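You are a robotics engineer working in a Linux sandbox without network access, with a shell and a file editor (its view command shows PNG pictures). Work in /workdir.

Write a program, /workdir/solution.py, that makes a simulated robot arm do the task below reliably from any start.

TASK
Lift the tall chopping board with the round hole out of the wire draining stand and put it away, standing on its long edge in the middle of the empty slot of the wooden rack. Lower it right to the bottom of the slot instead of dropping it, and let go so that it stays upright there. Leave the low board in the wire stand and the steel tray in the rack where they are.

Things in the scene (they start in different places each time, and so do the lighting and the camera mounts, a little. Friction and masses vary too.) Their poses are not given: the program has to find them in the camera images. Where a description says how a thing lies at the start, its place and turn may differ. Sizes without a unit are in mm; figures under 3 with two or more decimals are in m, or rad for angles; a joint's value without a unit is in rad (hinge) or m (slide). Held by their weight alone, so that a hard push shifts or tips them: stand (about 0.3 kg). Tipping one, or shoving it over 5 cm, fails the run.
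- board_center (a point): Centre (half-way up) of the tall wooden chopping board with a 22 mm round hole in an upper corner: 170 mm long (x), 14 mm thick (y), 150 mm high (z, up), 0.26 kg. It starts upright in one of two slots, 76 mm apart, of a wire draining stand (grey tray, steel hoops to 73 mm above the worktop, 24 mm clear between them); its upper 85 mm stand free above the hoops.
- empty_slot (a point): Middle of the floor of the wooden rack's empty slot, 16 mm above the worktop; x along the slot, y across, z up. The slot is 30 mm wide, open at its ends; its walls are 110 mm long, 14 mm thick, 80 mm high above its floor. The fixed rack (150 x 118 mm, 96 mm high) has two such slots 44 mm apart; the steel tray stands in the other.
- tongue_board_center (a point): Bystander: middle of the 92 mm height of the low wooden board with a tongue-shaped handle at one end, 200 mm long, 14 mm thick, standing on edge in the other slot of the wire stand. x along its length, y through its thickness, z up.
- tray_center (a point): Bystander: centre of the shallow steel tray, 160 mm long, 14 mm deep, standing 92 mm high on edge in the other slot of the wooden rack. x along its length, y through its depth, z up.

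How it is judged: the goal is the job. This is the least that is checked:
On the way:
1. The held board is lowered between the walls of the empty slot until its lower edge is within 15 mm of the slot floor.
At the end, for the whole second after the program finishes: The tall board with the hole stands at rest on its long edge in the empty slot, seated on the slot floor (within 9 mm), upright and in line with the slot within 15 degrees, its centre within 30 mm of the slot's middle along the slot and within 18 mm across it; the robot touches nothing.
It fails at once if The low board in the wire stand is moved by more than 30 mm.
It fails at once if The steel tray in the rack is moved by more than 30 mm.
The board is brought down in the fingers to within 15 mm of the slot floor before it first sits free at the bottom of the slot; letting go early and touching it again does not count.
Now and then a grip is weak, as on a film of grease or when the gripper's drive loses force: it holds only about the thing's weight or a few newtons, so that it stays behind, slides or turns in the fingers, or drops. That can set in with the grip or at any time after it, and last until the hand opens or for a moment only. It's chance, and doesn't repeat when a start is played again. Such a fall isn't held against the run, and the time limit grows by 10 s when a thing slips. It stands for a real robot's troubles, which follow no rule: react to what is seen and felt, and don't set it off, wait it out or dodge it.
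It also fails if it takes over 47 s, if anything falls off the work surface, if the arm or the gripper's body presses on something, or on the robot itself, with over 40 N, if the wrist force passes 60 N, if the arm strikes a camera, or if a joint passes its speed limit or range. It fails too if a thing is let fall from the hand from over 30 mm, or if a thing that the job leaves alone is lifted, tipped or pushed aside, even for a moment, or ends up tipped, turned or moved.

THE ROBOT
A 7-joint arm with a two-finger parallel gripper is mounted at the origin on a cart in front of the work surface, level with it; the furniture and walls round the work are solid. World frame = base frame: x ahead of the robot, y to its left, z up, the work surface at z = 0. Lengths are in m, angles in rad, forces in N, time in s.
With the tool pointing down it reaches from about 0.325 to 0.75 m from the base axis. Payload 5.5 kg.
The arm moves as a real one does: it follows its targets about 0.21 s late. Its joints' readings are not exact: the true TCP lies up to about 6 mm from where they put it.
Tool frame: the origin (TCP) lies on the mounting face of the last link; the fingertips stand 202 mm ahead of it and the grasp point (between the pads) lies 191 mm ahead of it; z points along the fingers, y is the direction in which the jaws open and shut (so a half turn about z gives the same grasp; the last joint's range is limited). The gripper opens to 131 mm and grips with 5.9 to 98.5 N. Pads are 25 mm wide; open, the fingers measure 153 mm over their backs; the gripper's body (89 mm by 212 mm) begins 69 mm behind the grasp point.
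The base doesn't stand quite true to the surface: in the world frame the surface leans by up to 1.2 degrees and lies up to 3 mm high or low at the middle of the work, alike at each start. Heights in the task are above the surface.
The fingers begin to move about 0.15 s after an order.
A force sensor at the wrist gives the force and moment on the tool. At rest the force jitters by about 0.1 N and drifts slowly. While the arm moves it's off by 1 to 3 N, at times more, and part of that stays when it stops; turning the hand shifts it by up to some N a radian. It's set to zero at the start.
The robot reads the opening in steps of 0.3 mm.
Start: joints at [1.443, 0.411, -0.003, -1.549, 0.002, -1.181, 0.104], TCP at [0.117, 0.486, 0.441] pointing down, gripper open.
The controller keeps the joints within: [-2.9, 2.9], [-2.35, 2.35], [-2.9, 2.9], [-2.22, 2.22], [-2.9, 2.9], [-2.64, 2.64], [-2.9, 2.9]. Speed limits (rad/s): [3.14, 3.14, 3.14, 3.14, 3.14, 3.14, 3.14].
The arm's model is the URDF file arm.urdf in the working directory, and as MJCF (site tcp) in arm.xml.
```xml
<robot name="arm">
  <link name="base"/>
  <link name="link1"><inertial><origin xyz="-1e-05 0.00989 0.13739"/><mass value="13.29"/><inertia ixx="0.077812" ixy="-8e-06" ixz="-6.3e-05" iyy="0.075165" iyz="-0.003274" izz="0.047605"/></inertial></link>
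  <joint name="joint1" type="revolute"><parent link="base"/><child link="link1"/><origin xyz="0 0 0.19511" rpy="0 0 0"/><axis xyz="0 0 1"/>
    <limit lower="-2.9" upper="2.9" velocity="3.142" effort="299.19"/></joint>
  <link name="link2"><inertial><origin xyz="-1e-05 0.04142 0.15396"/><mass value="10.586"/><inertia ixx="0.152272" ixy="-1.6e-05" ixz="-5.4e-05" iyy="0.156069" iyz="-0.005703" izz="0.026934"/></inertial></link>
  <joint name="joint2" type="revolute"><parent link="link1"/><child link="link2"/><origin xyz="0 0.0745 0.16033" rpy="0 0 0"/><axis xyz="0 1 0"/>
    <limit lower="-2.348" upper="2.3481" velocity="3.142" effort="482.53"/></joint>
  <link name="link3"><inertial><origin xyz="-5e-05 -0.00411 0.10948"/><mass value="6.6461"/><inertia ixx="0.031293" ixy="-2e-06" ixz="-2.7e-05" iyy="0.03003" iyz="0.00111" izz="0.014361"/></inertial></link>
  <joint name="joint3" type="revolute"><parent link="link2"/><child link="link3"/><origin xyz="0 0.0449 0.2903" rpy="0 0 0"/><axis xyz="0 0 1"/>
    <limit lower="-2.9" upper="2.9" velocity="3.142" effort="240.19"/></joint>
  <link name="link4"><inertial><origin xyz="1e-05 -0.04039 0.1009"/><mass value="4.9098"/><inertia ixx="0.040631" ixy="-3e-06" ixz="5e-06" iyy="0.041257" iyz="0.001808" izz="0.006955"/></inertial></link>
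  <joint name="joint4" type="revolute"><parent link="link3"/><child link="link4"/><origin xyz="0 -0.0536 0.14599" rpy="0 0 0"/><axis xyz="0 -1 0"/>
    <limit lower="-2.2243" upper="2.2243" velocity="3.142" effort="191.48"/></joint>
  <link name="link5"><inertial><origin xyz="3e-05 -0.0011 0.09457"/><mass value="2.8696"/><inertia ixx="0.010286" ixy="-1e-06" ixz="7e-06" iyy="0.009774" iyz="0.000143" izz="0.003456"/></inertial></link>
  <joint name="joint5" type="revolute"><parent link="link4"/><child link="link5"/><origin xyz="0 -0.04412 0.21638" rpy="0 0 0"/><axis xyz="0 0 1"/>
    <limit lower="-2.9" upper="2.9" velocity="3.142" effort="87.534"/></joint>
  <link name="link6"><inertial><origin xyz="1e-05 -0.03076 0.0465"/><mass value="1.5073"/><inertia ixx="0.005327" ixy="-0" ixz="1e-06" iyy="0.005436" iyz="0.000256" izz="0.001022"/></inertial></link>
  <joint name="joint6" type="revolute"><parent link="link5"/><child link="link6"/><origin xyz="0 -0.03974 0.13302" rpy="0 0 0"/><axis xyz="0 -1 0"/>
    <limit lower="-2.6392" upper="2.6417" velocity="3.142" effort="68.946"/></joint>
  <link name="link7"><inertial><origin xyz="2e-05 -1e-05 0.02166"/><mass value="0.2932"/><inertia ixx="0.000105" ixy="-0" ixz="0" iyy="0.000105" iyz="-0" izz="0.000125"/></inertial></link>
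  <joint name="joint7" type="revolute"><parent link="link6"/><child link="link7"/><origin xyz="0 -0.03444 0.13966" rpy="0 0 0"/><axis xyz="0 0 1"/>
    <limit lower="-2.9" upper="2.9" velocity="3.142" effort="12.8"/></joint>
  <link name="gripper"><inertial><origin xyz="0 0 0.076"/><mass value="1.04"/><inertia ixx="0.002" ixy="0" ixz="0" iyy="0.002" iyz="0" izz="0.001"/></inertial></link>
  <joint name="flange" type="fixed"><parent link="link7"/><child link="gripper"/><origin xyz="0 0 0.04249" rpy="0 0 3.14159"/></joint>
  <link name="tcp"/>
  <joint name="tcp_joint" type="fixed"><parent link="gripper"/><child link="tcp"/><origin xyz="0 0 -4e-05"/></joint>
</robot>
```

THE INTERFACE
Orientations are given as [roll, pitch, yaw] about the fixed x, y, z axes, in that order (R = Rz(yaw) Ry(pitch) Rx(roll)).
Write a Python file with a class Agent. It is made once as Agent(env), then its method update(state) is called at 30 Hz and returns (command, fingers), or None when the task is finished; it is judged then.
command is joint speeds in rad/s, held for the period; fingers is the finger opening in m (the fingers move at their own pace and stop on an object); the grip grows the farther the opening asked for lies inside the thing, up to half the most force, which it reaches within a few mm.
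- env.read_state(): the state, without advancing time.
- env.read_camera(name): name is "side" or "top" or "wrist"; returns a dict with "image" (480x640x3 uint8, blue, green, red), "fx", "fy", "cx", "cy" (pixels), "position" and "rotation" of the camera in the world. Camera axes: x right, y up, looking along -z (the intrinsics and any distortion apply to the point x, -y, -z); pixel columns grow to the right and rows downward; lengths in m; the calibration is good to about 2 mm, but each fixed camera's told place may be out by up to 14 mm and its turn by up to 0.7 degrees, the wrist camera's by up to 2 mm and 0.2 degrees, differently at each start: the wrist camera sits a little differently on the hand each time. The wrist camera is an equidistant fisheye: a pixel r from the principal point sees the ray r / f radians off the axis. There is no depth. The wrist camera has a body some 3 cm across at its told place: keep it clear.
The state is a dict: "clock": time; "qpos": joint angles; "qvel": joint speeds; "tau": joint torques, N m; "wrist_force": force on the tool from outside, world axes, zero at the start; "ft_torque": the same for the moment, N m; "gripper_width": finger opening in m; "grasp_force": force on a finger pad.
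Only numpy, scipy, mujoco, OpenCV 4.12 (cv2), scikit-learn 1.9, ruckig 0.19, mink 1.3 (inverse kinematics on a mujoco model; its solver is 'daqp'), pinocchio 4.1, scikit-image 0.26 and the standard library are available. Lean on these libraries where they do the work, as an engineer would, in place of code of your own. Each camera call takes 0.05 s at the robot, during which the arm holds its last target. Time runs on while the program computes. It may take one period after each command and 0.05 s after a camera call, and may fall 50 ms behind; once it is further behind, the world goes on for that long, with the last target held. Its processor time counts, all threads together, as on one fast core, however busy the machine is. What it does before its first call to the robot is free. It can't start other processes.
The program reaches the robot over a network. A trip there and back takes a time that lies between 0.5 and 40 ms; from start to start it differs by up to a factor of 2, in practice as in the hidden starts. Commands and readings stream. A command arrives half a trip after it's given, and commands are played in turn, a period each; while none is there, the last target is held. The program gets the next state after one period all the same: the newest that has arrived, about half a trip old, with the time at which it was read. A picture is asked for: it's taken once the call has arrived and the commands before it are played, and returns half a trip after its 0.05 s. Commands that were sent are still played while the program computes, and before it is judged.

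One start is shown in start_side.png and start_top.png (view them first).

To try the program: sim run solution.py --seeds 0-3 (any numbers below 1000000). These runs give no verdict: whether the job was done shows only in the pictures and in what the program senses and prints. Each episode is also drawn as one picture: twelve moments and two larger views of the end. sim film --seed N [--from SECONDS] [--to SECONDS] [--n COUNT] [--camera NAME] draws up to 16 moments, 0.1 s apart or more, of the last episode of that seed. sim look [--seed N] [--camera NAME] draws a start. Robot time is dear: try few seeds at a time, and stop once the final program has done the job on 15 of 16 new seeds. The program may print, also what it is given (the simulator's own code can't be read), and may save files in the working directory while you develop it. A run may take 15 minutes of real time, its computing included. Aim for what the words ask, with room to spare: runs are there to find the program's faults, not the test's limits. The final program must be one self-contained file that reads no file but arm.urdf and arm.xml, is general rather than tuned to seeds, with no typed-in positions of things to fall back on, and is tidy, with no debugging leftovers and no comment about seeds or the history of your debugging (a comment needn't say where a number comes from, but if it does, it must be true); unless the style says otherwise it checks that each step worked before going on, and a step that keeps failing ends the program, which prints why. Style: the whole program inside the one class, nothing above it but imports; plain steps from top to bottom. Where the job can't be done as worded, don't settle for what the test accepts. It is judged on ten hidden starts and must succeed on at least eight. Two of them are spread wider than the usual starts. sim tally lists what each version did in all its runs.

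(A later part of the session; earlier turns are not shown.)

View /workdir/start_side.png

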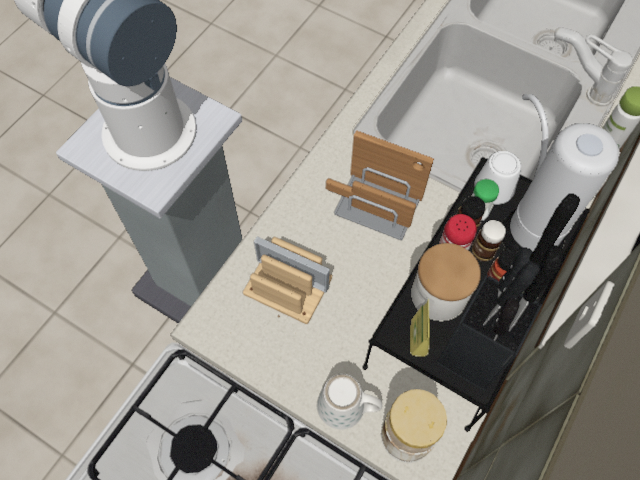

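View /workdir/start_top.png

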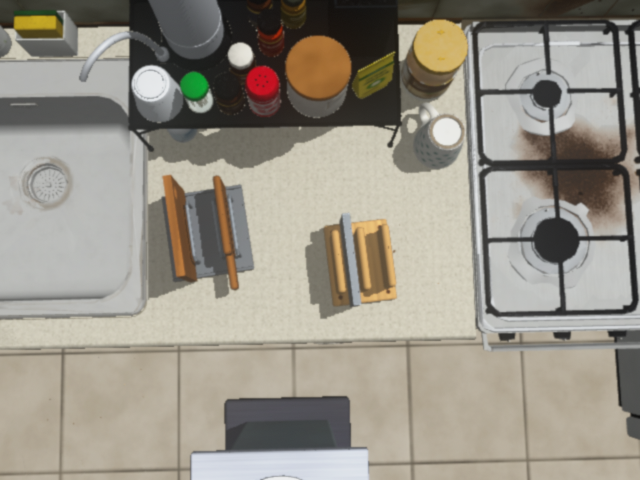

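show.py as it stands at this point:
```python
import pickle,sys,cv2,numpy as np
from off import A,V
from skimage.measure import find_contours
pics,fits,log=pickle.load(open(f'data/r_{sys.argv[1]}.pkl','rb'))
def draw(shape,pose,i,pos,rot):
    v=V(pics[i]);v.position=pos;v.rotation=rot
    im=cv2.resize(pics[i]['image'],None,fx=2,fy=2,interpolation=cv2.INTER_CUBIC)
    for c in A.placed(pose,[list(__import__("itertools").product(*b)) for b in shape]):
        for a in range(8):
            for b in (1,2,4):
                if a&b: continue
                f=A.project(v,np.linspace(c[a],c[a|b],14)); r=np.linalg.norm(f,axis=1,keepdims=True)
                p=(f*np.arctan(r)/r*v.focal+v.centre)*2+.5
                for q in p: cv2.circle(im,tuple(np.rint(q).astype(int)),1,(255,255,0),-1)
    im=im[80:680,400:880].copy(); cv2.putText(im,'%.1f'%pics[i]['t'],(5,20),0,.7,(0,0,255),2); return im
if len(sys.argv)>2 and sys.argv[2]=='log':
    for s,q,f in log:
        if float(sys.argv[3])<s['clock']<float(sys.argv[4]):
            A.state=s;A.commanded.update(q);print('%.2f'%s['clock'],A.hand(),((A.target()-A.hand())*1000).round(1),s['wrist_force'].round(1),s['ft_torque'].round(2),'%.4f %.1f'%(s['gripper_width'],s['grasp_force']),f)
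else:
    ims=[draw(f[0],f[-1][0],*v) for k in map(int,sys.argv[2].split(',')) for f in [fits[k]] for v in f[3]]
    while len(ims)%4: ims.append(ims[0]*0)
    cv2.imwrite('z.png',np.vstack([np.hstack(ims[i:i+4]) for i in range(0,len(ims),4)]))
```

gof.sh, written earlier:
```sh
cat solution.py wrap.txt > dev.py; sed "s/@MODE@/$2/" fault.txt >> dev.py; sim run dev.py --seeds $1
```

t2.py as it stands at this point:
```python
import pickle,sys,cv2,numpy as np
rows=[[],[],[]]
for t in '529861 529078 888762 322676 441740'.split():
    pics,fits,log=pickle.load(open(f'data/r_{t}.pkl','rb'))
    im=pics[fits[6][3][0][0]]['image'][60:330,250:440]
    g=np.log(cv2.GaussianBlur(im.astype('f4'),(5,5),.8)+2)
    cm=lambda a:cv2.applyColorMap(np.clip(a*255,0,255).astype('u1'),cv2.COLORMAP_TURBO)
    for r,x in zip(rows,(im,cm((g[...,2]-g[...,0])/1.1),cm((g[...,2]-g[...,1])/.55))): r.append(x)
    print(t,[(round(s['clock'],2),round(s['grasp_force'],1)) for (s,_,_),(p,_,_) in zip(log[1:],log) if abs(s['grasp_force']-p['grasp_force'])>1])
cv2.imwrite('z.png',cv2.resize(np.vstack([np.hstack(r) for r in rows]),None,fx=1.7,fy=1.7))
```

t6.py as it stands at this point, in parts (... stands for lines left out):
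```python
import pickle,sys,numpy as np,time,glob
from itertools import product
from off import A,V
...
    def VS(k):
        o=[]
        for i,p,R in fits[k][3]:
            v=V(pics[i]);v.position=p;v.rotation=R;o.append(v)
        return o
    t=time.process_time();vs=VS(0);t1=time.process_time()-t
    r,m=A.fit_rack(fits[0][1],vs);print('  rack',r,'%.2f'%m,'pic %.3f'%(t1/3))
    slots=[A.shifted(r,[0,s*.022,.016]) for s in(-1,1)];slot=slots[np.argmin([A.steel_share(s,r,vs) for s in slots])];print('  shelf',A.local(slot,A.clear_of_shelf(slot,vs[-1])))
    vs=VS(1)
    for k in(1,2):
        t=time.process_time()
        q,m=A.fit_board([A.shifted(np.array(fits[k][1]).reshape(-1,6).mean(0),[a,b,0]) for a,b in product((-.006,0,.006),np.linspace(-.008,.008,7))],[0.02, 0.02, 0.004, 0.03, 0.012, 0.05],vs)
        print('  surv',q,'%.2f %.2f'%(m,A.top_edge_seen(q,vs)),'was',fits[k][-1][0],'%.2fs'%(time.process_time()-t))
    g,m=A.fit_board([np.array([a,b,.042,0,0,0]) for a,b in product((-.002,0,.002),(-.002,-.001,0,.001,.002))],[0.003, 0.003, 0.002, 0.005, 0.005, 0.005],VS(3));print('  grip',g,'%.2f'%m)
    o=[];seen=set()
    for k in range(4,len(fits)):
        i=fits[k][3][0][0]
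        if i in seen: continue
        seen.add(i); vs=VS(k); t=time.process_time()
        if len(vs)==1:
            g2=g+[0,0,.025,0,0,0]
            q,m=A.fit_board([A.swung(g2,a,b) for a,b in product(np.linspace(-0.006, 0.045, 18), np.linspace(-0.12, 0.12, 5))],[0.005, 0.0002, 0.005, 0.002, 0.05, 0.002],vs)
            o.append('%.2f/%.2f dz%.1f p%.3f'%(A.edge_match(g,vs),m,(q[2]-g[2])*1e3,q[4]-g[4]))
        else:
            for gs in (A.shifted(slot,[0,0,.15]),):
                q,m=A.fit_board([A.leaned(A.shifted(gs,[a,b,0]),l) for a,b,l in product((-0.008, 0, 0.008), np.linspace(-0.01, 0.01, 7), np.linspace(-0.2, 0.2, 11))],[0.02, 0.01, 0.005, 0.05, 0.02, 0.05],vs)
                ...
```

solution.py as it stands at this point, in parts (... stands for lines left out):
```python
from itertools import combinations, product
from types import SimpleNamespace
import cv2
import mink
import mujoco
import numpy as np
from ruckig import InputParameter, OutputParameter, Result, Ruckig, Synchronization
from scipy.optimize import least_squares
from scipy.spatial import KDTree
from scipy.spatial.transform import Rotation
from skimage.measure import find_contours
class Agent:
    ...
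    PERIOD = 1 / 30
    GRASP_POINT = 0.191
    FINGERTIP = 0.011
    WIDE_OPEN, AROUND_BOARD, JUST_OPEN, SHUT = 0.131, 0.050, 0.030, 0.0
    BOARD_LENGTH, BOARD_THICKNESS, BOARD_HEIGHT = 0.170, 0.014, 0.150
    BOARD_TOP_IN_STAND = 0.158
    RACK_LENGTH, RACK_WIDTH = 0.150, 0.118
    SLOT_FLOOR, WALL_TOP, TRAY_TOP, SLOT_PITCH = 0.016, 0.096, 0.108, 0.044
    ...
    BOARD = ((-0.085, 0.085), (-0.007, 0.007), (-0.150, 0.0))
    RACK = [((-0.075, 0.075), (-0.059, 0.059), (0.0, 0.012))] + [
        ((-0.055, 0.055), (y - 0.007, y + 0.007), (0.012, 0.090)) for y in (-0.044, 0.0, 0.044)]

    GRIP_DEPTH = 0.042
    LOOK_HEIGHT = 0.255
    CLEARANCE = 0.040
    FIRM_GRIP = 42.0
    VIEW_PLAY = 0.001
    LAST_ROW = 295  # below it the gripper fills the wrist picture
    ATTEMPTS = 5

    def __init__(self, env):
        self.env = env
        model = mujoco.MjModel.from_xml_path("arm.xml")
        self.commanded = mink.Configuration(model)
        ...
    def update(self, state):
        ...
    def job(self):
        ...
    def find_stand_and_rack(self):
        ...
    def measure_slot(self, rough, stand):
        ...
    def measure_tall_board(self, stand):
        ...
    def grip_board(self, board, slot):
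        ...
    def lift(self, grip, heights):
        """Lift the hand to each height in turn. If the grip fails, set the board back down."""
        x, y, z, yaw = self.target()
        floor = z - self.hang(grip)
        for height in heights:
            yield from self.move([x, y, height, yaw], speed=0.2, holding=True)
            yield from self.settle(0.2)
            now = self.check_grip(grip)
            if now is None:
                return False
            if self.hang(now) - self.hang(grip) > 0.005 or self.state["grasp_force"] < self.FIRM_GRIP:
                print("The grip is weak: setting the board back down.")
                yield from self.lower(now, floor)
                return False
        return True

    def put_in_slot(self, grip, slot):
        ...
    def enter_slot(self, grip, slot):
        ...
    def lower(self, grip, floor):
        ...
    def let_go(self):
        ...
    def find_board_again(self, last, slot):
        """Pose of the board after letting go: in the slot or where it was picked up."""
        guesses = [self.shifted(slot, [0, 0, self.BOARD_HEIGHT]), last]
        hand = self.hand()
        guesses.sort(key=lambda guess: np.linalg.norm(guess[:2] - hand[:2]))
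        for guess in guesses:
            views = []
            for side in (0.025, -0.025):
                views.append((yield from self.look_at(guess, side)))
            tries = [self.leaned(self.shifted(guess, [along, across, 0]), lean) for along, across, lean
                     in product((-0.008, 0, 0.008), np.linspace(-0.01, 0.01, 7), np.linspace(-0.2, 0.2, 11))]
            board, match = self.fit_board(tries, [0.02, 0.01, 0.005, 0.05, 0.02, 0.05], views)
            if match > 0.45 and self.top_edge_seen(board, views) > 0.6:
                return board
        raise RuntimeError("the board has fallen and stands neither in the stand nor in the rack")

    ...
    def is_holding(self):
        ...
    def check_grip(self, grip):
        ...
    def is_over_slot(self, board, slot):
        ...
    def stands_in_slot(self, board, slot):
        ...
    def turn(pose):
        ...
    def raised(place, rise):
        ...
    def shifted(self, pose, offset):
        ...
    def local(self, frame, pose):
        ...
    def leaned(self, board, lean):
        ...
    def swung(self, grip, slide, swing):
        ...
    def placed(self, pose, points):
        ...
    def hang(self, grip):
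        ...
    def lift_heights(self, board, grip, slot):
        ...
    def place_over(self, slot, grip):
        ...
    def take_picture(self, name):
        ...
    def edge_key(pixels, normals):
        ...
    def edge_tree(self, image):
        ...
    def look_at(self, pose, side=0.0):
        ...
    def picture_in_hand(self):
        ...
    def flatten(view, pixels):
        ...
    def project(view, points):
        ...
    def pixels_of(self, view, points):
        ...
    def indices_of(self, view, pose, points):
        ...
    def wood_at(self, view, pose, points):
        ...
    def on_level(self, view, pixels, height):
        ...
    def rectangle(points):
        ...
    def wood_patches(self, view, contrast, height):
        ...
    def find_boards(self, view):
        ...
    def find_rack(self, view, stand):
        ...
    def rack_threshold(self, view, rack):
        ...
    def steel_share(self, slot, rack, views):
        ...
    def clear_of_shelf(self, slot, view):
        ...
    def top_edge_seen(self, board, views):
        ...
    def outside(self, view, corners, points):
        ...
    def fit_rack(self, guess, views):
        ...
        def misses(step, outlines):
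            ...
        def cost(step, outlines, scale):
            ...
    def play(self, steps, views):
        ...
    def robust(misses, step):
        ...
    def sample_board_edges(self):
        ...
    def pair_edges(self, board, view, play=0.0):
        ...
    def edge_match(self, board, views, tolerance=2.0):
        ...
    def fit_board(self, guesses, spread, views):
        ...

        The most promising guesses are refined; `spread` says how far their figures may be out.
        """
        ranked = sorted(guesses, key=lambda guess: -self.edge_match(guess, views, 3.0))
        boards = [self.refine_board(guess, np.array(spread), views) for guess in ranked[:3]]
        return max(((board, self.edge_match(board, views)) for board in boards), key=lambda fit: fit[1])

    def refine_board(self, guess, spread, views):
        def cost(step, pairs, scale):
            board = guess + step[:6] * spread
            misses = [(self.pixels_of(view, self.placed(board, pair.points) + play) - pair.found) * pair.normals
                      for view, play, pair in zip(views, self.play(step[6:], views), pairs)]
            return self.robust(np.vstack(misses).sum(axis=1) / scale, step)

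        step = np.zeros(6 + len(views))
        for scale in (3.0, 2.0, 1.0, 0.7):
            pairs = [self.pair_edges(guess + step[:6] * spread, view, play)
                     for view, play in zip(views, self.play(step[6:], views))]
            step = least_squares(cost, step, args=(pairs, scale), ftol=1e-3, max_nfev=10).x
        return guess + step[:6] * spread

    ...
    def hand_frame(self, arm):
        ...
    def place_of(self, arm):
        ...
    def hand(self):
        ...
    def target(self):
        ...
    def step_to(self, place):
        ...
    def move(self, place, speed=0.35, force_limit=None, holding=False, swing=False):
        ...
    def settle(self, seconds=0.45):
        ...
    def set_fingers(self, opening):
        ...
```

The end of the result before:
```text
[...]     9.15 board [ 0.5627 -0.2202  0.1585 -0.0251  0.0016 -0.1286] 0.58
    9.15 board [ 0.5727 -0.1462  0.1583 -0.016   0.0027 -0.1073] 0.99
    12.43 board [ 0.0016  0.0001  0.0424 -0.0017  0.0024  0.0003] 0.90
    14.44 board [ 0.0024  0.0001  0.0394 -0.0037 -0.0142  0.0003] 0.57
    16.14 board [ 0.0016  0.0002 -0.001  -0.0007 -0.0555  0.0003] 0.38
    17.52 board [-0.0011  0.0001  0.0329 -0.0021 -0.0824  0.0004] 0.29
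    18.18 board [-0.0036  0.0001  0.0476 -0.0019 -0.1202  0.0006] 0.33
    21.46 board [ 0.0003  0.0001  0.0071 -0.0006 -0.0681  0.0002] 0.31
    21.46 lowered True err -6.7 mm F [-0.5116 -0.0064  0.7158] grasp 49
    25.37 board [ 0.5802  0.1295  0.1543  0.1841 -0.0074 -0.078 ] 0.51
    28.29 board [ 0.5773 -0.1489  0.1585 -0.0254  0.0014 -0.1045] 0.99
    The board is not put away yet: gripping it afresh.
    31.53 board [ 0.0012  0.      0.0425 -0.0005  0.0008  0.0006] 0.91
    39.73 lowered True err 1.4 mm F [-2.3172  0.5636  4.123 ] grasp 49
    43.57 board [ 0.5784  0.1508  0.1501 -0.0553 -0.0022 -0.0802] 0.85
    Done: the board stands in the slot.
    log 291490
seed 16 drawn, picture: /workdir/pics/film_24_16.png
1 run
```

```bash
cd /workdir; python - <<'E'
import pickle
for t in('762132','291490'):
    p,f,l=pickle.load(open(f'data/r_{t}.pkl','rb'));print([(i,len(x[3])) for i,x in enumerate(f)])
E
python show.py 762132 5,7; cp z.png z1.png; python show.py 291490 10,12; python -c "
import cv2,numpy as np
cv2.imwrite('z.png',np.vstack([cv2.imread('z1.png'),cv2.imread('z.png')]))"; sed -i 's/im\[80:680/im[30:630/' show.py
```

View /workdir/z.png

```text
[(0, 3), (1, 3), (2, 3), (3, 1), (4, 1), (5, 2), (6, 1), (7, 2)]
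[(0, 3), (1, 3), (2, 3), (3, 1), (4, 1), (5, 1), (6, 1), (7, 1), (8, 1), (9, 2), (10, 2), (11, 1), (12, 2)]
```

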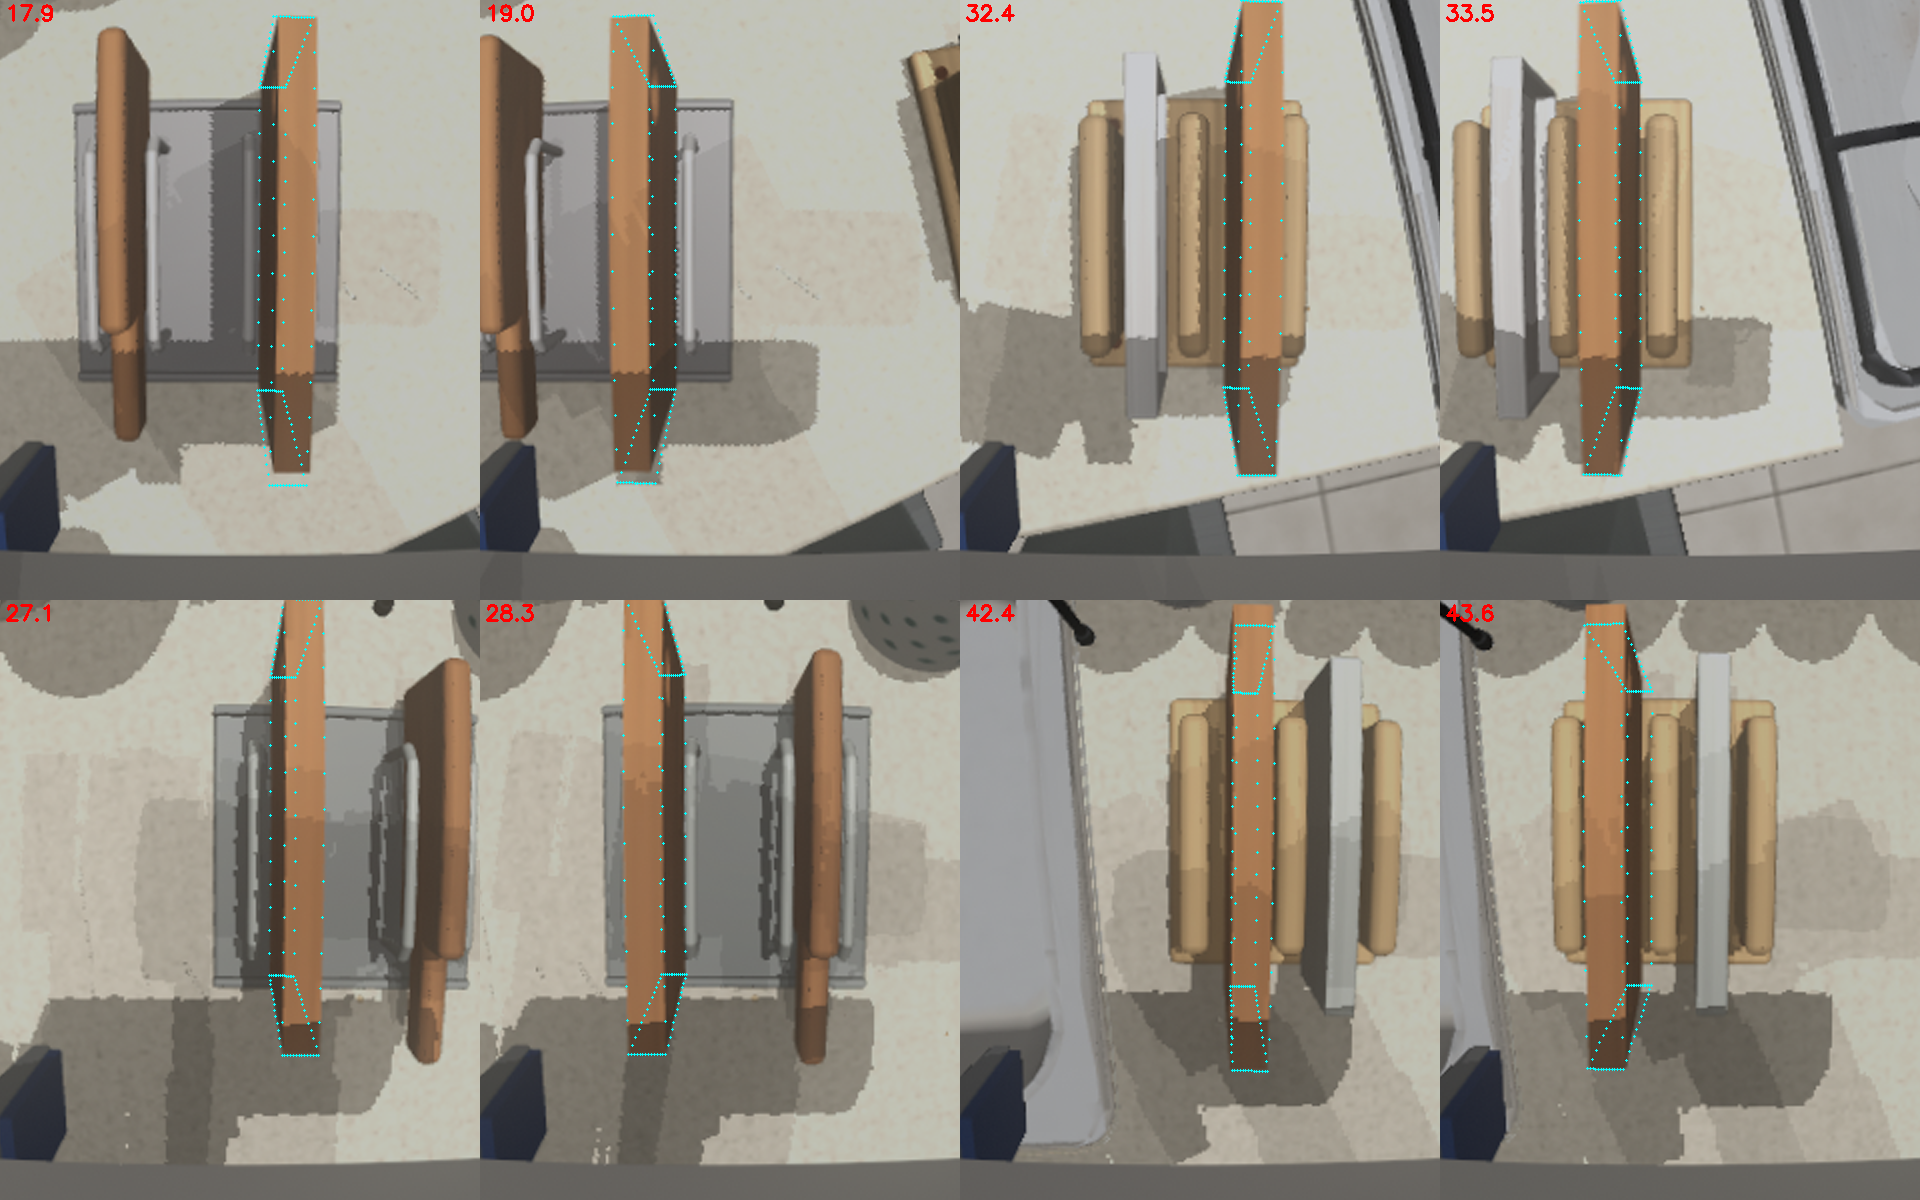

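```bash
cd /workdir; python - <<'E'
s=open('solution.py').read()
def between(a,b,new):
    global s
    i=s.index(a); j=s.index(b,i); s=s[:i]+new+s[j:]
def rep(a,b):
    global s
    assert a in s,a; s=s.replace(a,b)
between("            tries = [self.leaned(","        raise RuntimeError(\"the board has fallen",'''            board, match = self.fit_seated_board(guess, views)
            if match > 0.55 and self.top_edge_seen(board, views) > 0.6:
                return board
''')
rep("    def refine_board(",'''    def fit_seated_board(self, guess, views):
        """Fit a board that stands at the guess's height but may have shifted or may lean."""
        spread = [0.01, 0.01, 0.001, 0.05, 0.01, 0.05]
        tries = [self.leaned(self.shifted(guess, [0, across, 0]), lean) for across, lean
                 in product(np.linspace(-0.01, 0.01, 9), np.linspace(-0.2, 0.2, 15))]
        board, _ = self.fit_board(tries, spread, views)
        tries = [self.shifted(board, [along, 0, 0]) for along in np.linspace(-0.03, 0.03, 21)]
        return self.fit_board(tries, spread, views)

    def refine_board(''')
rep("VIEW_PLAY = 0.001","VIEW_PLAY = 0.002")
rep('''            if self.hang(now) - self.hang(grip) > 0.005 or self.state["grasp_force"] < self.FIRM_GRIP:''','''            slid = self.hang(now) - self.hang(grip) > 0.005
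            slack = self.state["grasp_force"] < self.FIRM_GRIP
            if slid or (slack and self.state["clock"] < self.TIME_TO_SPARE_UNTIL):''')
rep("    FIRM_GRIP = 42.0\n","    FIRM_GRIP = 42.0\n    TIME_TO_SPARE_UNTIL = 20.0\n")
open('solution.py','w').write(s)
t=open('t6.py').read()
i=t.index("A.fit_board([A.leaned");j=t.index("\n",i)
t=t[:i]+"A.fit_seated_board(gs,vs)"+t[j:]
t=t.replace("        if len(vs)==1:","        if len(vs)==1:\n            continue")
open('t6.py','w').write(t)
E
python t6.py | grep -v "grip\|shelf\|0.00 was\|\[\]" | sed 's/was.*//'
```

```text
data/r_224617.pkl
  rack [ 0.4919  0.0716 -0.0043 -0.0242 -0.0011  0.1376] 0.77 pic 0.094
  surv [ 0.535  -0.2157  0.1591 -0.0175  0.0045  0.4646] 0.99 1.00 
  final [-0.6  1.1  0.1] [ 0.0056  0.0029 -0.0031] 0.65 1.00 0.88s
  final [-1.8  2.5 -0.8] [-0.0026  0.0008 -0.0032] 0.62 1.00 0.69s
data/r_285634.pkl
  rack [ 0.4726 -0.2325  0.0003 -0.0146  0.0012 -0.0624] 0.73 pic 0.075
  surv [ 0.4752  0.0795  0.1553 -0.0178 -0.0024 -0.0013] 0.99 1.00 
  final [-1.6  1.7  1.8] [-0.0081  0.0013 -0.0014] 1.00 1.00 0.79s
data/r_291490.pkl
  rack [ 0.581   0.1257 -0.0046 -0.0244 -0.0019 -0.0771] 0.82 pic 0.075
  surv [ 0.5727 -0.1462  0.1583 -0.0161  0.0027 -0.1074] 0.99 1.00 
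  final [ 1.1  8.8 -0.9] [ 0.2055 -0.0059  0.003 ] 0.51 0.00 0.88s
  final [-2.1 -1.7  0.5] [ 0.2452 -0.004   0.0038] 0.53 0.00 0.96s
  final [-0.2  0.4  1.1] [ 0.0115  0.0019 -0.0026] 0.73 1.00 1.08s
data/r_322676.pkl
  rack [ 0.5396 -0.2314 -0.0015 -0.0189 -0.0012 -0.2099] 0.81 pic 0.077
  surv [ 0.4831  0.0094  0.1542 -0.0207 -0.0042 -0.2599] 0.98 1.00 
  final [-0.9 -0.1  1.3] [ 0.0068 -0.0006 -0.0011] 0.98 1.00 0.86s
data/r_352392.pkl
  rack [ 0.4391  0.0282 -0.0046 -0.0219 -0.0013 -0.1373] 0.77 pic 0.063
  surv [ 0.5474 -0.1196  0.1568 -0.021   0.0109  0.1803] 0.97 1.00 
  final [-0.6 -1.   0.4] [-0.0013  0.0002 -0.0006] 0.99 1.00 0.80s
data/r_416140.pkl
  rack [ 0.4888 -0.2512 -0.001  -0.0165 -0.0007 -0.175 ] 0.80 pic 0.071
  surv [ 0.4515 -0.0252  0.1549 -0.0208 -0.004  -0.2754] 0.99 1.00 
  final [-0.6 -0.5  0. ] [-0.0062  0.0008 -0.0002] 0.96 1.00 0.86s
data/r_441740.pkl
  rack [ 0.438   0.0257 -0.0063 -0.0205 -0.0041 -0.1082] 0.62 pic 0.063
  surv [ 0.4845 -0.1738  0.156  -0.0179  0.0018 -0.1042] 0.98 1.00 
  final [-0.  -0.7  2. ] [-0.0152  0.001  -0.0015] 0.94 1.00 0.69s
data/r_492796.pkl
  rack [ 0.4533  0.0459 -0.0042 -0.0233 -0.0014  0.1786] 0.82 pic 0.068
  surv [ 0.447  -0.0948  0.1562 -0.0154  0.0038  0.3839] 0.97 1.00 
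  final [-17.   -2.    0.3] [ 0.      0.0032 -0.005 ] 0.97 1.00 0.79s
data/r_529078.pkl
  rack [ 0.5163 -0.1322 -0.0018 -0.0207 -0.0036 -0.2063] 0.79 pic 0.073
  surv [ 0.5504  0.0777  0.1542 -0.019  -0.0043 -0.2655] 0.97 1.00 
  final [-0.   0.7  0.6] [-0.0146 -0.0005 -0.0015] 0.98 1.00 0.74s
data/r_529861.pkl
  rack [ 0.4347  0.1291 -0.0047 -0.0185 -0.0014  0.2244] 0.76 pic 0.068
  surv [ 0.473  -0.2015  0.1587 -0.0225 -0.0025 -0.3719] 0.95 1.00 
  final [ 0.6  0.  -0.4] [ 0.0007  0.0007 -0.003 ] 1.00 1.00 0.83s
data/r_585643.pkl
  rack [ 0.6116  0.0119 -0.0023 -0.0219 -0.0026 -0.1631] 0.81 pic 0.070
  surv [ 0.4848 -0.1847  0.1586 -0.0173  0.0017 -0.0976] 0.99 1.00 
  final [ 0.3 -2.2  0.5] [-0.0137 -0.0023 -0.0024] 0.78 1.00 0.96s
data/r_601569.pkl
  rack [ 0.5227  0.1365 -0.0044 -0.0249 -0.0059 -0.1218] 0.76 pic 0.068
  surv [ 0.5719 -0.0756  0.1572 -0.0244 -0.0005 -0.1111] 0.99 1.00 
  final [-9.5  2.7 -0.3] [ 0.1871 -0.0058 -0.0014] 0.52 0.00 1.05s
  final [ 0.8 -1.   0.7] [-0.0144  0.0013 -0.0001] 0.97 1.00 0.88s
data/r_762132.pkl
  rack [ 0.4944 -0.2468  0.0005 -0.0155  0.0025 -0.229 ] 0.81 pic 0.070
  surv [ 0.5517 -0.0376  0.1574 -0.0198 -0.0061 -0.4709] 0.99 1.00 
  final [27.5 -4.1 -0.1] [-0.1616  0.001   0.0134] 0.53 0.00 1.10s
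  final [-0.7 -1.6  0.8] [ 0.0011  0.0043 -0.0018] 0.98 1.00 0.88s
data/r_853922.pkl
  rack [ 0.5493 -0.0039 -0.003  -0.0226 -0.0062 -0.2333] 0.82 pic 0.074
  surv [ 0.4554 -0.1373  0.1555 -0.0218  0.0014  0.0007] 0.98 1.00 
  final [ 0.3 -1.3 -0.3] [ 0.0106 -0.0019 -0.0025] 1.00 1.00 0.82s
data/r_876431.pkl
  rack [ 0.4319 -0.2422 -0.0012 -0.0195  0.0071  0.1436] 0.62 pic 0.080
  surv [ 0.5738  0.1416  0.1535 -0.0206  0.0013 -0.0091] 0.99 1.00 
  final [-1.3 -0.5  2.3] [-0.0057  0.0006 -0.0045] 0.95 1.00 0.76s
data/r_888762.pkl
  rack [ 0.5611  0.0961 -0.0038 -0.0211  0.0042  0.0411] 0.76 pic 0.070
  surv [ 0.5405 -0.1289  0.1573 -0.0152  0.0002 -0.2647] 0.95 0.93 
  final [-0.3 -0.3  0.5] [ 0.0109  0.0004 -0.0005] 0.92 1.00 0.88s
```

```bash
cd /workdir; sed -i 's/if match > 0.55 and self.top/if match > 0.5 and self.top/' solution.py; sed -i "s/+0.9; s.dur=99/+0.0; s.dur=0.3/; s/0.0150/0.0165/; /grasp_force=49/d" fault.txt; sh gof.sh 17 low; cat solution.py
```

```text
seed 17: stopped at 19.41 s: the force at the wrist passed 60 N (19.41 s, 0.28 s of it while the program computed)
  peaks (forces smoothed over 0.04 s; joint_speed as a share of its limit): {'wrist_N': 66.56, 'joint_speed': 0.37}
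  printed:
    6.03 rack [ 0.463  -0.2667  0.001  -0.0171  0.0004 -0.069 ] 0.82
    10.34 board [ 0.5883 -0.0441  0.1569 -0.0087  0.0072 -0.3331] 0.58
    10.34 board [ 0.5939  0.0366  0.1559 -0.0214 -0.0037 -0.3268] 0.92
    13.68 board [-0.0005 -0.0002  0.0427  0.0004 -0.0038 -0.0002] 0.91
seed 17 drawn, picture: /workdir/pics/film_25_17.png
1 run
from itertools import combinations, product
from types import SimpleNamespace

import cv2
import mink
import mujoco
import numpy as np
from ruckig import InputParameter, OutputParameter, Result, Ruckig, Synchronization
from scipy.optimize import least_squares
from scipy.spatial import KDTree
from scipy.spatial.transform import Rotation
from skimage.measure import find_contours


class Agent:
    """Moves the tall chopping board from the wire stand to the rack's empty slot.

    A pose is [x, y, z, roll, pitch, yaw]. The board's origin is the middle of its top
    edge and the rack's is the middle of its underside. The hand's origin is the grasp
    point, with z up and the jaws opening along y; its place is [x, y, z, yaw].
    Steps that take time are generators which yield one joint speed command a period.
    """

    PERIOD = 1 / 30
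    GRASP_POINT = 0.191
    FINGERTIP = 0.011
    WIDE_OPEN, AROUND_BOARD, JUST_OPEN, SHUT = 0.131, 0.050, 0.030, 0.0

    BOARD_LENGTH, BOARD_THICKNESS, BOARD_HEIGHT = 0.170, 0.014, 0.150
    BOARD_TOP_IN_STAND = 0.158
    RACK_LENGTH, RACK_WIDTH = 0.150, 0.118
    SLOT_FLOOR, WALL_TOP, TRAY_TOP, SLOT_PITCH = 0.016, 0.096, 0.108, 0.044
    # Boxes, each given by its x, y and z range. The rack's end where their rounded edges begin.
    BOARD = ((-0.085, 0.085), (-0.007, 0.007), (-0.150, 0.0))
    RACK = [((-0.075, 0.075), (-0.059, 0.059), (0.0, 0.012))] + [
        ((-0.055, 0.055), (y - 0.007, y + 0.007), (0.012, 0.090)) for y in (-0.044, 0.0, 0.044)]

    GRIP_DEPTH = 0.042
    LOOK_HEIGHT = 0.255
    CLEARANCE = 0.040
    FIRM_GRIP = 42.0
    TIME_TO_SPARE_UNTIL = 20.0
    VIEW_PLAY = 0.002
    LAST_ROW = 295  # below it the gripper fills the wrist picture
    ATTEMPTS = 5

    def __init__(self, env):
        self.env = env
        model = mujoco.MjModel.from_xml_path("arm.xml")
        self.commanded = mink.Configuration(model)
        self.measured = mink.Configuration(model)
        self.tcp_task = mink.FrameTask("tcp", "site", position_cost=1.0, orientation_cost=1.0)
        self.elbow_task = mink.PostureTask(model, cost=[0, 0, 0.03, 0, 0, 0, 0])
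        self.elbow_task.set_target(np.zeros(7))
        self.limits = [mink.ConfigurationLimit(model),
                       mink.VelocityLimit(model, {f"joint{i}": 2.2 for i in range(1, 8)})]
        self.board_edges = self.sample_board_edges()
        self.fingers = self.WIDE_OPEN
        self.state = None
        self.camera_on_hand = None
        self.steps = self.job()

    def update(self, state):
        self.state = state
        try:
            return next(self.steps), self.fingers
        except StopIteration:
            print("Done: the board stands in the slot.")
        except RuntimeError as reason:
            print(f"Stopped: {reason}.")
        return None

    # ---------------------------------------------------------------- the job

    def job(self):
        self.commanded.update(self.state["qpos"])
        stand, rack = self.find_stand_and_rack()
        slot = yield from self.measure_slot(rack, stand)
        board = yield from self.measure_tall_board(stand)

        for _ in range(self.ATTEMPTS):
            seated = False
            grip = yield from self.grip_board(board, slot)
            if grip is not None and (yield from self.lift(grip, self.lift_heights(board, grip, slot))):
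                seated = yield from self.put_in_slot(grip, slot)
            yield from self.let_go()
            board = yield from self.find_board_again(board, slot)
            if seated and self.stands_in_slot(board, slot):
                return
            print("The board is not put away yet: gripping it afresh.")
        raise RuntimeError(f"the board was not put away in {self.ATTEMPTS} attempts")

    def find_stand_and_rack(self):
        """Rough poses of the wire stand and of the rack, from the top camera."""
        for _ in range(3):
            view = self.take_picture("top")
            boards = self.find_boards(view)
            if boards is not None:
                stand = np.mean(boards, axis=0)
                rack = self.find_rack(view, stand)
                if rack is not None:
                    return stand, rack
        raise RuntimeError("the top camera does not show both the boards and the rack")

    def measure_slot(self, rough, stand):
        """Pose of the middle of the empty slot's floor, from three wrist pictures."""
        for _ in range(2):
            views = [(yield from self.look_at(rough))]
            rack = self.find_rack(views[0], stand)
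            if rack is None:
                continue
            for side in (0.045, -0.045):
                views.append((yield from self.look_at(rack, side)))
            rack, match = self.fit_rack(rack, views)
            slots = [self.shifted(rack, [0, side * self.SLOT_PITCH / 2, self.SLOT_FLOOR])
                     for side in (-1, 1)]
            steel = [self.steel_share(slot, rack, views) for slot in slots]
            if match > 0.45 and max(steel) - min(steel) > 0.2:
                return self.clear_of_shelf(slots[np.argmin(steel)], views[-1])
        raise RuntimeError("the wrist camera cannot make out the rack's empty slot")

    def measure_tall_board(self, stand):
        """Pose of whichever board in the stand has the tall one's outline."""
        for _ in range(2):
            views = [(yield from self.look_at(stand))]
            boards = self.find_boards(views[0])
            if boards is None:
                continue
            for board in boards:
                views.append((yield from self.look_at(board)))
            fits = [self.fit_board([self.shifted(board, [along, across, 0]) for along, across
                                    in product((-0.006, 0, 0.006), np.linspace(-0.008, 0.008, 7))],
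                                   [0.02, 0.02, 0.004, 0.03, 0.012, 0.05], views) for board in boards]
            board, match = max(fits, key=lambda fit: fit[1] * self.top_edge_seen(fit[0], views))
            if match > 0.45 and self.top_edge_seen(board, views) > 0.6:
                return board
        raise RuntimeError("the wrist camera cannot make out the tall board")

    def grip_board(self, board, slot):
        """Close the fingers on the board. Returns its pose in the hand, or None."""
        if self.is_over_slot(board, slot):
            depth, seat = self.GRIP_DEPTH - 0.012, slot  # keeps the open fingers above the tray
        else:
            depth, seat = self.GRIP_DEPTH, self.shifted(board, [0, 0, -0.110])
        # The jaws right a leaning board, so they are centred on where it is seated.
        across = np.array([-np.sin(board[5]), np.cos(board[5])])
        lean = across @ (seat - board)[:2]
        place = np.array([*(board[:2] + lean * across), board[2] - depth, board[5]])
        self.fingers = self.AROUND_BOARD + 2 * abs(lean)
        yield from self.move(self.raised(place, depth + 0.035))
        yield from self.settle(0.3)
        if not (yield from self.move(place, speed=0.10, force_limit=8.0)):
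            print("The fingers met something on the way down.")
            return None
        yield from self.settle()
        yield from self.set_fingers(self.SHUT)
        if not self.is_holding():
            print("The fingers did not close on the board.")
            return None
        grip, match = self.fit_board(
            [np.array([along, across, depth, 0, board[4], 0])
             for along, across in product((-0.002, 0, 0.002), (-0.002, -0.001, 0, 0.001, 0.002))],
            [0.003, 0.003, 0.002, 0.005, 0.005, 0.005], [self.picture_in_hand()])
        if match < 0.45:
            print("The board is not seen between the fingers.")
            return None
        return grip

    def lift(self, grip, heights):
        """Lift the hand to each height in turn. If the grip fails, set the board back down."""
        x, y, z, yaw = self.target()
        floor = z - self.hang(grip)
        for height in heights:
            yield from self.move([x, y, height, yaw], speed=0.2, holding=True)
            yield from self.settle(0.2)
            now = self.check_grip(grip)
            if now is None:
                return False
            slid = self.hang(now) - self.hang(grip) > 0.005
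            slack = self.state["grasp_force"] < self.FIRM_GRIP
            if slid or (slack and self.state["clock"] < self.TIME_TO_SPARE_UNTIL):
                print("The grip is weak: setting the board back down.")
                yield from self.lower(now, floor)
                return False
        return True

    def put_in_slot(self, grip, slot):
        """Carry the board to the slot and lower it. True if it was held to the bottom."""
        x, y, yaw = self.place_over(slot, grip)
        yield from self.move([x, y, self.target()[2], yaw], speed=0.45, holding=True)
        yield from self.settle(0.3)
        grip = self.check_grip(grip)
        if grip is None:
            return False
        if self.target()[2] - self.hang(grip) > slot[2] + self.WALL_TOP - self.SLOT_FLOOR:
            yield from self.enter_slot(grip, slot)
        return (yield from self.lower(grip, slot[2]))

    def enter_slot(self, grip, slot):
        """Bring the board's lower edge gently in between the walls."""
        mouth = slot[2] + self.WALL_TOP - self.SLOT_FLOOR + self.hang(grip)
        for side in (0.0, 0.005, -0.005):
            x, y, yaw = self.place_over(self.shifted(slot, [0, side, 0]), grip)
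            yield from self.move([x, y, mouth + 0.008, yaw], speed=0.15, holding=True)
            entered = yield from self.move([x, y, mouth - 0.012, yaw], speed=0.04,
                                           force_limit=7.0, holding=True)
            if entered or not self.is_holding():
                return
            yield from self.move([x, y, mouth + 0.008, yaw], speed=0.15)
        raise RuntimeError("the board does not go into the slot")

    def lower(self, grip, floor):
        """Lower the board until it touches the floor at this height. True if it got there held."""
        x, y, _, yaw = self.target()
        # Short steps with a look in between: a board that slides in the fingers touches early.
        for gap in (0.090, 0.060, 0.032, 0.010):
            if self.target()[2] - self.hang(grip) - floor < gap + 0.012:
                continue
            grip = self.check_grip(grip)
            if grip is None:
                return False
            height = min(floor + self.hang(grip) + gap, self.target()[2])
            if not (yield from self.move([x, y, height, yaw], speed=0.12, force_limit=7.0, holding=True)):
                yield from self.move(self.raised(self.target(), 0.004), holding=True)
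                break
        yield from self.settle(0.3)
        hanging = self.state["wrist_force"][2]
        for _ in range(3):
            went_through = yield from self.move([x, y, floor + self.hang(grip) - 0.007, yaw], speed=0.008,
                                                force_limit=2.5, holding=True)
            yield from self.settle(0.2)
            if went_through or self.state["wrist_force"][2] > hanging + 1.5:
                break
        grip = self.check_grip(grip)
        return grip is not None and abs(self.hand()[2] - self.hang(grip) - floor) < 0.012

    def let_go(self):
        """Open the fingers a little and draw them straight up off the board."""
        yield from self.set_fingers(max(self.JUST_OPEN, self.fingers))
        if self.state["gripper_width"] < self.JUST_OPEN - 0.004:
            raise RuntimeError("the fingers do not open")
        x, y, z, yaw = self.target()
        yield from self.move([x, y, max(z, self.LOOK_HEIGHT - 0.04), yaw], speed=0.15)
        self.fingers = self.WIDE_OPEN

    def find_board_again(self, last, slot):
        """Pose of the board after letting go: in the slot or where it was picked up."""
        guesses = [self.shifted(slot, [0, 0, self.BOARD_HEIGHT]), last]
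        hand = self.hand()
        guesses.sort(key=lambda guess: np.linalg.norm(guess[:2] - hand[:2]))
        for guess in guesses:
            views = []
            for side in (0.025, -0.025):
                views.append((yield from self.look_at(guess, side)))
            board, match = self.fit_seated_board(guess, views)
            if match > 0.5 and self.top_edge_seen(board, views) > 0.6:
                return board
        raise RuntimeError("the board has fallen and stands neither in the stand nor in the rack")

    # ---------------------------------------------------------------- checks

    def is_holding(self):
        return abs(self.state["gripper_width"] - self.BOARD_THICKNESS) < 0.005

    def check_grip(self, grip):
        """The board's pose in the hand now, or None if it is no longer held."""
        if not self.is_holding():
            print("The board slipped out of the fingers.")
            return None
        views = [self.picture_in_hand()]
        match_before = self.edge_match(grip, views)
        if match_before > 0.8:
            return grip
        tries = [self.swung(grip, slide, swing) for slide, swing
                 in product(np.linspace(-0.006, 0.045, 18), np.linspace(-0.12, 0.12, 5))]
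        now, match = self.fit_board(tries, [0.005, 0.0002, 0.005, 0.002, 0.05, 0.002], views)
        return now if match > max(match_before + 0.15, 0.5) else grip

    def is_over_slot(self, board, slot):
        along, across, _ = self.local(slot, self.shifted(board, [0, 0, -self.BOARD_HEIGHT / 2]))
        return abs(along) < 0.07 and abs(across) < 0.022

    def stands_in_slot(self, board, slot):
        along, across, up = self.local(slot, self.shifted(board, [0, 0, -self.BOARD_HEIGHT / 2]))
        return (abs(along) < 0.02 and abs(across) < 0.015 and abs(up - self.BOARD_HEIGHT / 2) < 0.015
                and np.all(np.abs(board[3:] - slot[3:]) < 0.22))

    # ---------------------------------------------------------------- geometry

    @staticmethod
    def turn(pose):
        return Rotation.from_euler("xyz", pose[3:]).as_matrix()

    @staticmethod
    def raised(place, rise):
        return np.asarray(place) + [0, 0, rise, 0]

    def shifted(self, pose, offset):
        """The pose moved by an offset given in its own axes."""
        return np.concatenate([pose[:3] + self.turn(pose) @ offset, pose[3:]])

    def local(self, frame, pose):
        return self.turn(frame).T @ (pose[:3] - frame[:3])
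< truncated lines 313-415 >
... * view.focal + view.centre

    def indices_of(self, view, pose, points):
        """Image indices of these points, which are given in the pose's axes."""
        pixels = self.pixels_of(view, self.placed(pose, points))
        column, row = np.clip(np.rint(pixels), 0, np.array(view.wood.shape[::-1]) - 1).astype(int).T
        return row, column

    def wood_at(self, view, pose, points):
        return view.wood[self.indices_of(view, pose, points)]

    def on_level(self, view, pixels, height):
        """World x, y of these pixels, taken to show things at this height."""
        rays = np.column_stack([self.flatten(view, pixels), -np.ones(len(pixels))]) @ view.rotation.T
        return view.position[:2] + rays[:, :2] * (height - view.position[2]) / rays[:, 2:]

    @staticmethod
    def rectangle(points):
        """The smallest rectangle round the points, with its yaw along the longer side."""
        centre, (length, width), degrees = cv2.minAreaRect(points.astype(np.float32))
        if width > length:
            length, width, degrees = width, length, degrees + 90
        return SimpleNamespace(points=points, centre=np.array(centre), length=length, width=width,
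                               yaw=np.radians((degrees + 90) % 180 - 90))

    def wood_patches(self, view, contrast, height):
        """Patches within the arm's reach that are this much more wood-coloured than the rest."""
        mask = (view.wood > contrast).astype(np.uint8)
        patches = []
        for outline in cv2.findContours(mask, cv2.RETR_EXTERNAL, cv2.CHAIN_APPROX_SIMPLE)[0]:
            if cv2.contourArea(outline) > 100:
                patch = self.rectangle(self.on_level(view, outline[:, 0].astype(float), height))
                inside = cv2.drawContours(np.zeros_like(mask), [outline], 0, 1, cv2.FILLED)
                patch.wood = cv2.mean(view.wood, inside)[0]
                if 0.3 < np.linalg.norm(patch.centre) < 0.75:
                    patches.append(patch)
        return patches

    def find_boards(self, view):
        """Rough poses of the two boards: the reddest pair of strips lying side by side."""
        for contrast in (0.4, 0.3, 0.55):
            strips = [patch for patch in self.wood_patches(view, contrast, 0.11)
                      if 0.15 < patch.length < 0.28 and patch.width < 0.065]
            pairs = [(a, b) for a, b in combinations(strips, 2) if abs(a.yaw - b.yaw) < 0.25
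                     and 0.05 < np.linalg.norm(a.centre - b.centre) < 0.125]
            if pairs:
                pair = max(pairs, key=lambda pair: pair[0].wood + pair[1].wood)
                return [np.array([*strip.centre, self.BOARD_TOP_IN_STAND, 0, 0, strip.yaw])
                        for strip in sorted(pair, key=lambda strip: strip.centre[1])]
        return None

    def find_rack(self, view, stand):
        """Rough pose of the rack: wood of its size, which the tray may cut in two."""
        best, least = None, 0.05
        for contrast in (0.2, 0.3, 0.4):
            patches = [patch for patch in self.wood_patches(view, contrast, 0.03)
                       if np.linalg.norm(patch.centre - stand[:2]) > 0.11 and patch.length > 0.09]
            for patch in patches:
                near = [other.points for other in patches
                        if np.linalg.norm(other.centre - patch.centre) < 0.095]
                whole = self.rectangle(np.vstack(near))
                misfit = abs(whole.length - self.RACK_LENGTH) + abs(whole.width - self.RACK_WIDTH)
                if misfit < least:
                    best, least = np.array([*whole.centre, 0, 0, 0, whole.yaw]), misfit
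        return best

    def rack_threshold(self, view, rack):
        """The wood colour half-way between the rack's and its surroundings'."""
        grid = list(product(np.linspace(-0.05, 0.05, 15), np.linspace(-0.05, 0.05, 15), [self.WALL_TOP]))
        return max(np.percentile(self.wood_at(view, rack, grid), 85) / 2, 0.15)

    def steel_share(self, slot, rack, views):
        """The share of the slot's mouth, at the tray's height, that is not wood-coloured."""
        grid = list(product(np.linspace(-0.04, 0.04, 9), np.linspace(-0.011, 0.011, 12),
                            [self.TRAY_TOP - self.SLOT_FLOOR]))
        return np.mean([self.wood_at(view, slot, grid) < self.rack_threshold(view, rack) for view in views])

    def clear_of_shelf(self, slot, view):
        """The slot, drawn back a little if the black shelf comes close to the board's far end."""
        wanted = self.BOARD_LENGTH / 2 + 0.010
        reach = np.linspace(wanted - 0.018, wanted, 19)
        points = [[along, 0, self.BOARD_HEIGHT] for along in reach]
        blocked = reach[view.brightness[self.indices_of(view, slot, points)] < 50]
        return self.shifted(slot, [blocked.min(initial=wanted) - wanted, 0, 0])

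    def top_edge_seen(self, board, views):
        """The least share, over the views, of the tall board's top edge that shows as wood."""
        points = np.linspace([-0.08, 0, 0], [0.08, 0, 0], 40)
        return min(np.mean(self.wood_at(view, board, points) > 0.3) for view in views)

    def outside(self, view, corners, points):
        """How many pixels each flattened point lies outside the outline of these boxes."""
        distances = []
        for flat in self.project(view, corners):
            hull = flat[cv2.convexHull(flat.astype(np.float32), returnPoints=False)[:, 0]]
            sides = np.roll(hull, -1, axis=0) - hull
            normals = sides[:, ::-1] * [1, -1] / np.linalg.norm(sides, axis=1, keepdims=True)
            distances.append((points @ normals.T - (hull * normals).sum(axis=1)).max(axis=1))
        return np.min(distances, axis=0) * view.focal[0]

    def fit_rack(self, guess, views):
        """Fit the rack's outline to the wood. Returns its pose and the share of outline explained."""
        spread = np.array([0.05, 0.05, 0.004, 0.012, 0.012, 0.3])
        boxes = [list(product(*box)) for box in self.RACK]
        outlines = [self.flatten(view, np.vstack(find_contours(
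            view.wood, self.rack_threshold(view, guess)))[::3, ::-1]) for view in views]

        def misses(step, outlines):
            corners = self.placed(guess + step[:6] * spread, boxes)
            return [self.outside(view, corners + play, points)
                    for view, play, points in zip(views, self.play(step[6:], views), outlines)]

        def cost(step, outlines, scale):
            return self.robust(np.concatenate(misses(step, outlines)) / scale, step)

        step = np.zeros(6 + len(views))
        for reach, scale in ((18, 4.0), (8, 1.5), (3, 0.7)):
            near = [points[np.abs(miss) < reach] for points, miss in zip(outlines, misses(step, outlines))]
            step = least_squares(cost, step, args=(near, scale), ftol=1e-3, max_nfev=15).x
        miss = np.abs(np.concatenate(misses(step, outlines)))
        return guess + step[:6] * spread, np.sum(miss < 1.5) / max(np.sum(miss < 18), 100)

    def play(self, steps, views):
        """Sideways shifts of the views against each other, which play in the joints causes."""
        return [(step - steps.mean()) * self.VIEW_PLAY * view.rotation[:, 0]
                for step, view in zip(steps, views)]

    @staticmethod
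    def robust(misses, step):
        """Residuals in which stray points count little and the step from the guess costs."""
        return np.concatenate([np.sign(misses) * np.sqrt(np.log1p(misses ** 2)), 2 * step])

    def sample_board_edges(self):
        """Points on the board's edges, the edges' directions and the normals of the faces there."""
        samples, axes = [], np.eye(3)
        for axis, count in enumerate((28, 6, 7)):
            a, b = (axis + 1) % 3, (axis + 2) % 3
            for i, j, at in product((0, 1), (0, 1), np.linspace(*self.BOARD[axis], count + 4)[2:-2]):
                point = at * axes[axis] + self.BOARD[a][i] * axes[a] + self.BOARD[b][j] * axes[b]
                samples.append([point, axes[axis], (2 * i - 1) * axes[a], (2 * j - 1) * axes[b]])
        samples = np.array(samples)
        return samples[:, 0], samples[:, 1], samples[:, 2:]

    def pair_edges(self, board, view, play=0.0):
        """The board's visible edge points, their normals in the picture and the nearest edges there."""
        points, directions, faces = self.board_edges
        turn = self.turn(board)
        eye = turn.T @ (view.position - board[:3])
        pixels, ahead = self.pixels_of(
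            view, np.stack([points, points + 0.001 * directions]) @ turn.T + board[:3] + play)
        seen = (np.einsum("nfk,nk->nf", faces, eye - points).max(axis=1) > 0) & (pixels[:, 1] < self.LAST_ROW)
        normals = (ahead - pixels)[seen, ::-1] * [1, -1]
        normals /= np.linalg.norm(normals, axis=1, keepdims=True)
        distance, index = view.edges.query(self.edge_key(pixels[seen], normals))
        return SimpleNamespace(points=points[seen], normals=normals, distance=distance,
                               found=view.edges.data[index, :2])

    def edge_match(self, board, views, tolerance=2.0):
        """The share of the board's visible edges that have an edge of the pictures this near."""
        distance = np.concatenate([self.pair_edges(board, view).distance for view in views])
        return np.sum(np.clip(2 - 2 * distance / (1.5 * tolerance), 0, 1)) / max(len(distance), 30)

    def fit_board(self, guesses, spread, views):
        """The board's pose that best matches the pictures' edges, and that match.

        The most promising guesses are refined; `spread` says how far their figures may be out.
        """
        ranked = sorted(guesses, key=lambda guess: -self.edge_match(guess, views, 3.0))
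        boards = [self.refine_board(guess, np.array(spread), views) for guess in ranked[:3]]
        return max(((board, self.edge_match(board, views)) for board in boards), key=lambda fit: fit[1])

    def fit_seated_board(self, guess, views):
        """Fit a board that stands at the guess's height but may have shifted or may lean."""
        spread = [0.01, 0.01, 0.001, 0.05, 0.01, 0.05]
        tries = [self.leaned(self.shifted(guess, [0, across, 0]), lean) for across, lean
                 in product(np.linspace(-0.01, 0.01, 9), np.linspace(-0.2, 0.2, 15))]
        board, _ = self.fit_board(tries, spread, views)
        tries = [self.shifted(board, [along, 0, 0]) for along in np.linspace(-0.03, 0.03, 21)]
        return self.fit_board(tries, spread, views)

    def refine_board(self, guess, spread, views):
        def cost(step, pairs, scale):
            board = guess + step[:6] * spread
            misses = [(self.pixels_of(view, self.placed(board, pair.points) + play) - pair.found) * pair.normals
                      for view, play, pair in zip(views, self.play(step[6:], views), pairs)]
            return self.robust(np.vstack(misses).sum(axis=1) / scale, step)

        step = np.zeros(6 + len(views))
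        for scale in (3.0, 2.0, 1.0, 0.7):
            pairs = [self.pair_edges(guess + step[:6] * spread, view, play)
                     for view, play in zip(views, self.play(step[6:], views))]
            step = least_squares(cost, step, args=(pairs, scale), ftol=1e-3, max_nfev=10).x
        return guess + step[:6] * spread

    # ---------------------------------------------------------------- moving

    def hand_frame(self, arm):
        tcp = arm.get_transform_frame_to_world("tcp", "site")
        rotation = tcp.rotation().as_matrix()
        return tcp.translation() + self.GRASP_POINT * rotation[:, 2], rotation * [1, -1, -1]

    def place_of(self, arm):
        position, rotation = self.hand_frame(arm)
        return np.array([*position, np.arctan2(rotation[1, 0], rotation[0, 0])])

    def hand(self):
        """Where the hand is."""
        self.measured.update(self.state["qpos"])
        return self.place_of(self.measured)

    def target(self):
        """Where the hand has been told to be."""
        return self.place_of(self.commanded)

    def step_to(self, place):
        """The joint speeds that bring the hand's target to this place in one period."""
        down = mink.SO3.from_rpy_radians(np.pi, 0, place[3])
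        tcp = np.array([place[0], place[1], place[2] + self.GRASP_POINT])
        self.tcp_task.set_target(mink.SE3.from_rotation_and_translation(down, tcp))
        before = self.commanded.q.copy()
        for _ in range(2):
            speeds = mink.solve_ik(self.commanded, [self.tcp_task, self.elbow_task], self.PERIOD / 2,
                                   "daqp", damping=1e-6, limits=self.limits)
            self.commanded.integrate_inplace(speeds, self.PERIOD / 2)
        return (self.commanded.q - before) / self.PERIOD

    def move(self, place, speed=0.35, force_limit=None, holding=False, swing=False):
        """Move the hand smoothly: straight, or swinging round the base. False if it stopped early.

        It stops when the upward force grows by the limit or when a held board is lost.
        """
        start, goal = self.target(), np.array(place)
        scale = np.array([1, 2.5 if swing else 1, 1, 4])  # radians allowed for each metre
        if swing:
            start[:2], goal[:2] = [(np.hypot(x, y), np.arctan2(y, x)) for x, y in (start[:2], goal[:2])]
        planner, plan, point = Ruckig(4, self.PERIOD), InputParameter(4), OutputParameter(4)
        plan.current_position, plan.target_position = start, goal
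        plan.max_velocity, plan.max_acceleration, plan.max_jerk = speed * scale, 0.9 * scale, 6.0 * scale
        plan.synchronization = Synchronization.Phase
        force_before = self.state["wrist_force"][2]
        working = True
        while working:
            working = planner.update(plan, point) == Result.Working
            point.pass_to_input(plan)
            x, y, z, yaw = point.new_position
            if swing:
                x, y = x * np.cos(y), x * np.sin(y)
            yield self.step_to([x, y, z, yaw])
            if force_limit and self.state["wrist_force"][2] - force_before > force_limit:
                yield self.step_to([x, y, self.hand()[2], yaw])
                return False
            if holding and not self.is_holding():
                return False
        if np.linalg.norm(self.target()[:3] - place[:3]) > 0.003:
            raise RuntimeError("a place that the hand must go to is out of reach")
        return True

    def settle(self, seconds=0.45):
        """Let the arm, which follows late, come to rest."""
        for _ in range(round(seconds / self.PERIOD)):
            yield np.zeros(7)

    def set_fingers(self, opening):
        """Order an opening and wait until the fingers have stopped."""
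        self.fingers = opening
        yield from self.settle(0.3)
        for _ in range(20):
            before = self.state["gripper_width"]
            yield from self.settle(0.1)
            if abs(self.state["gripper_width"] - before) < 0.0005:
                return
```

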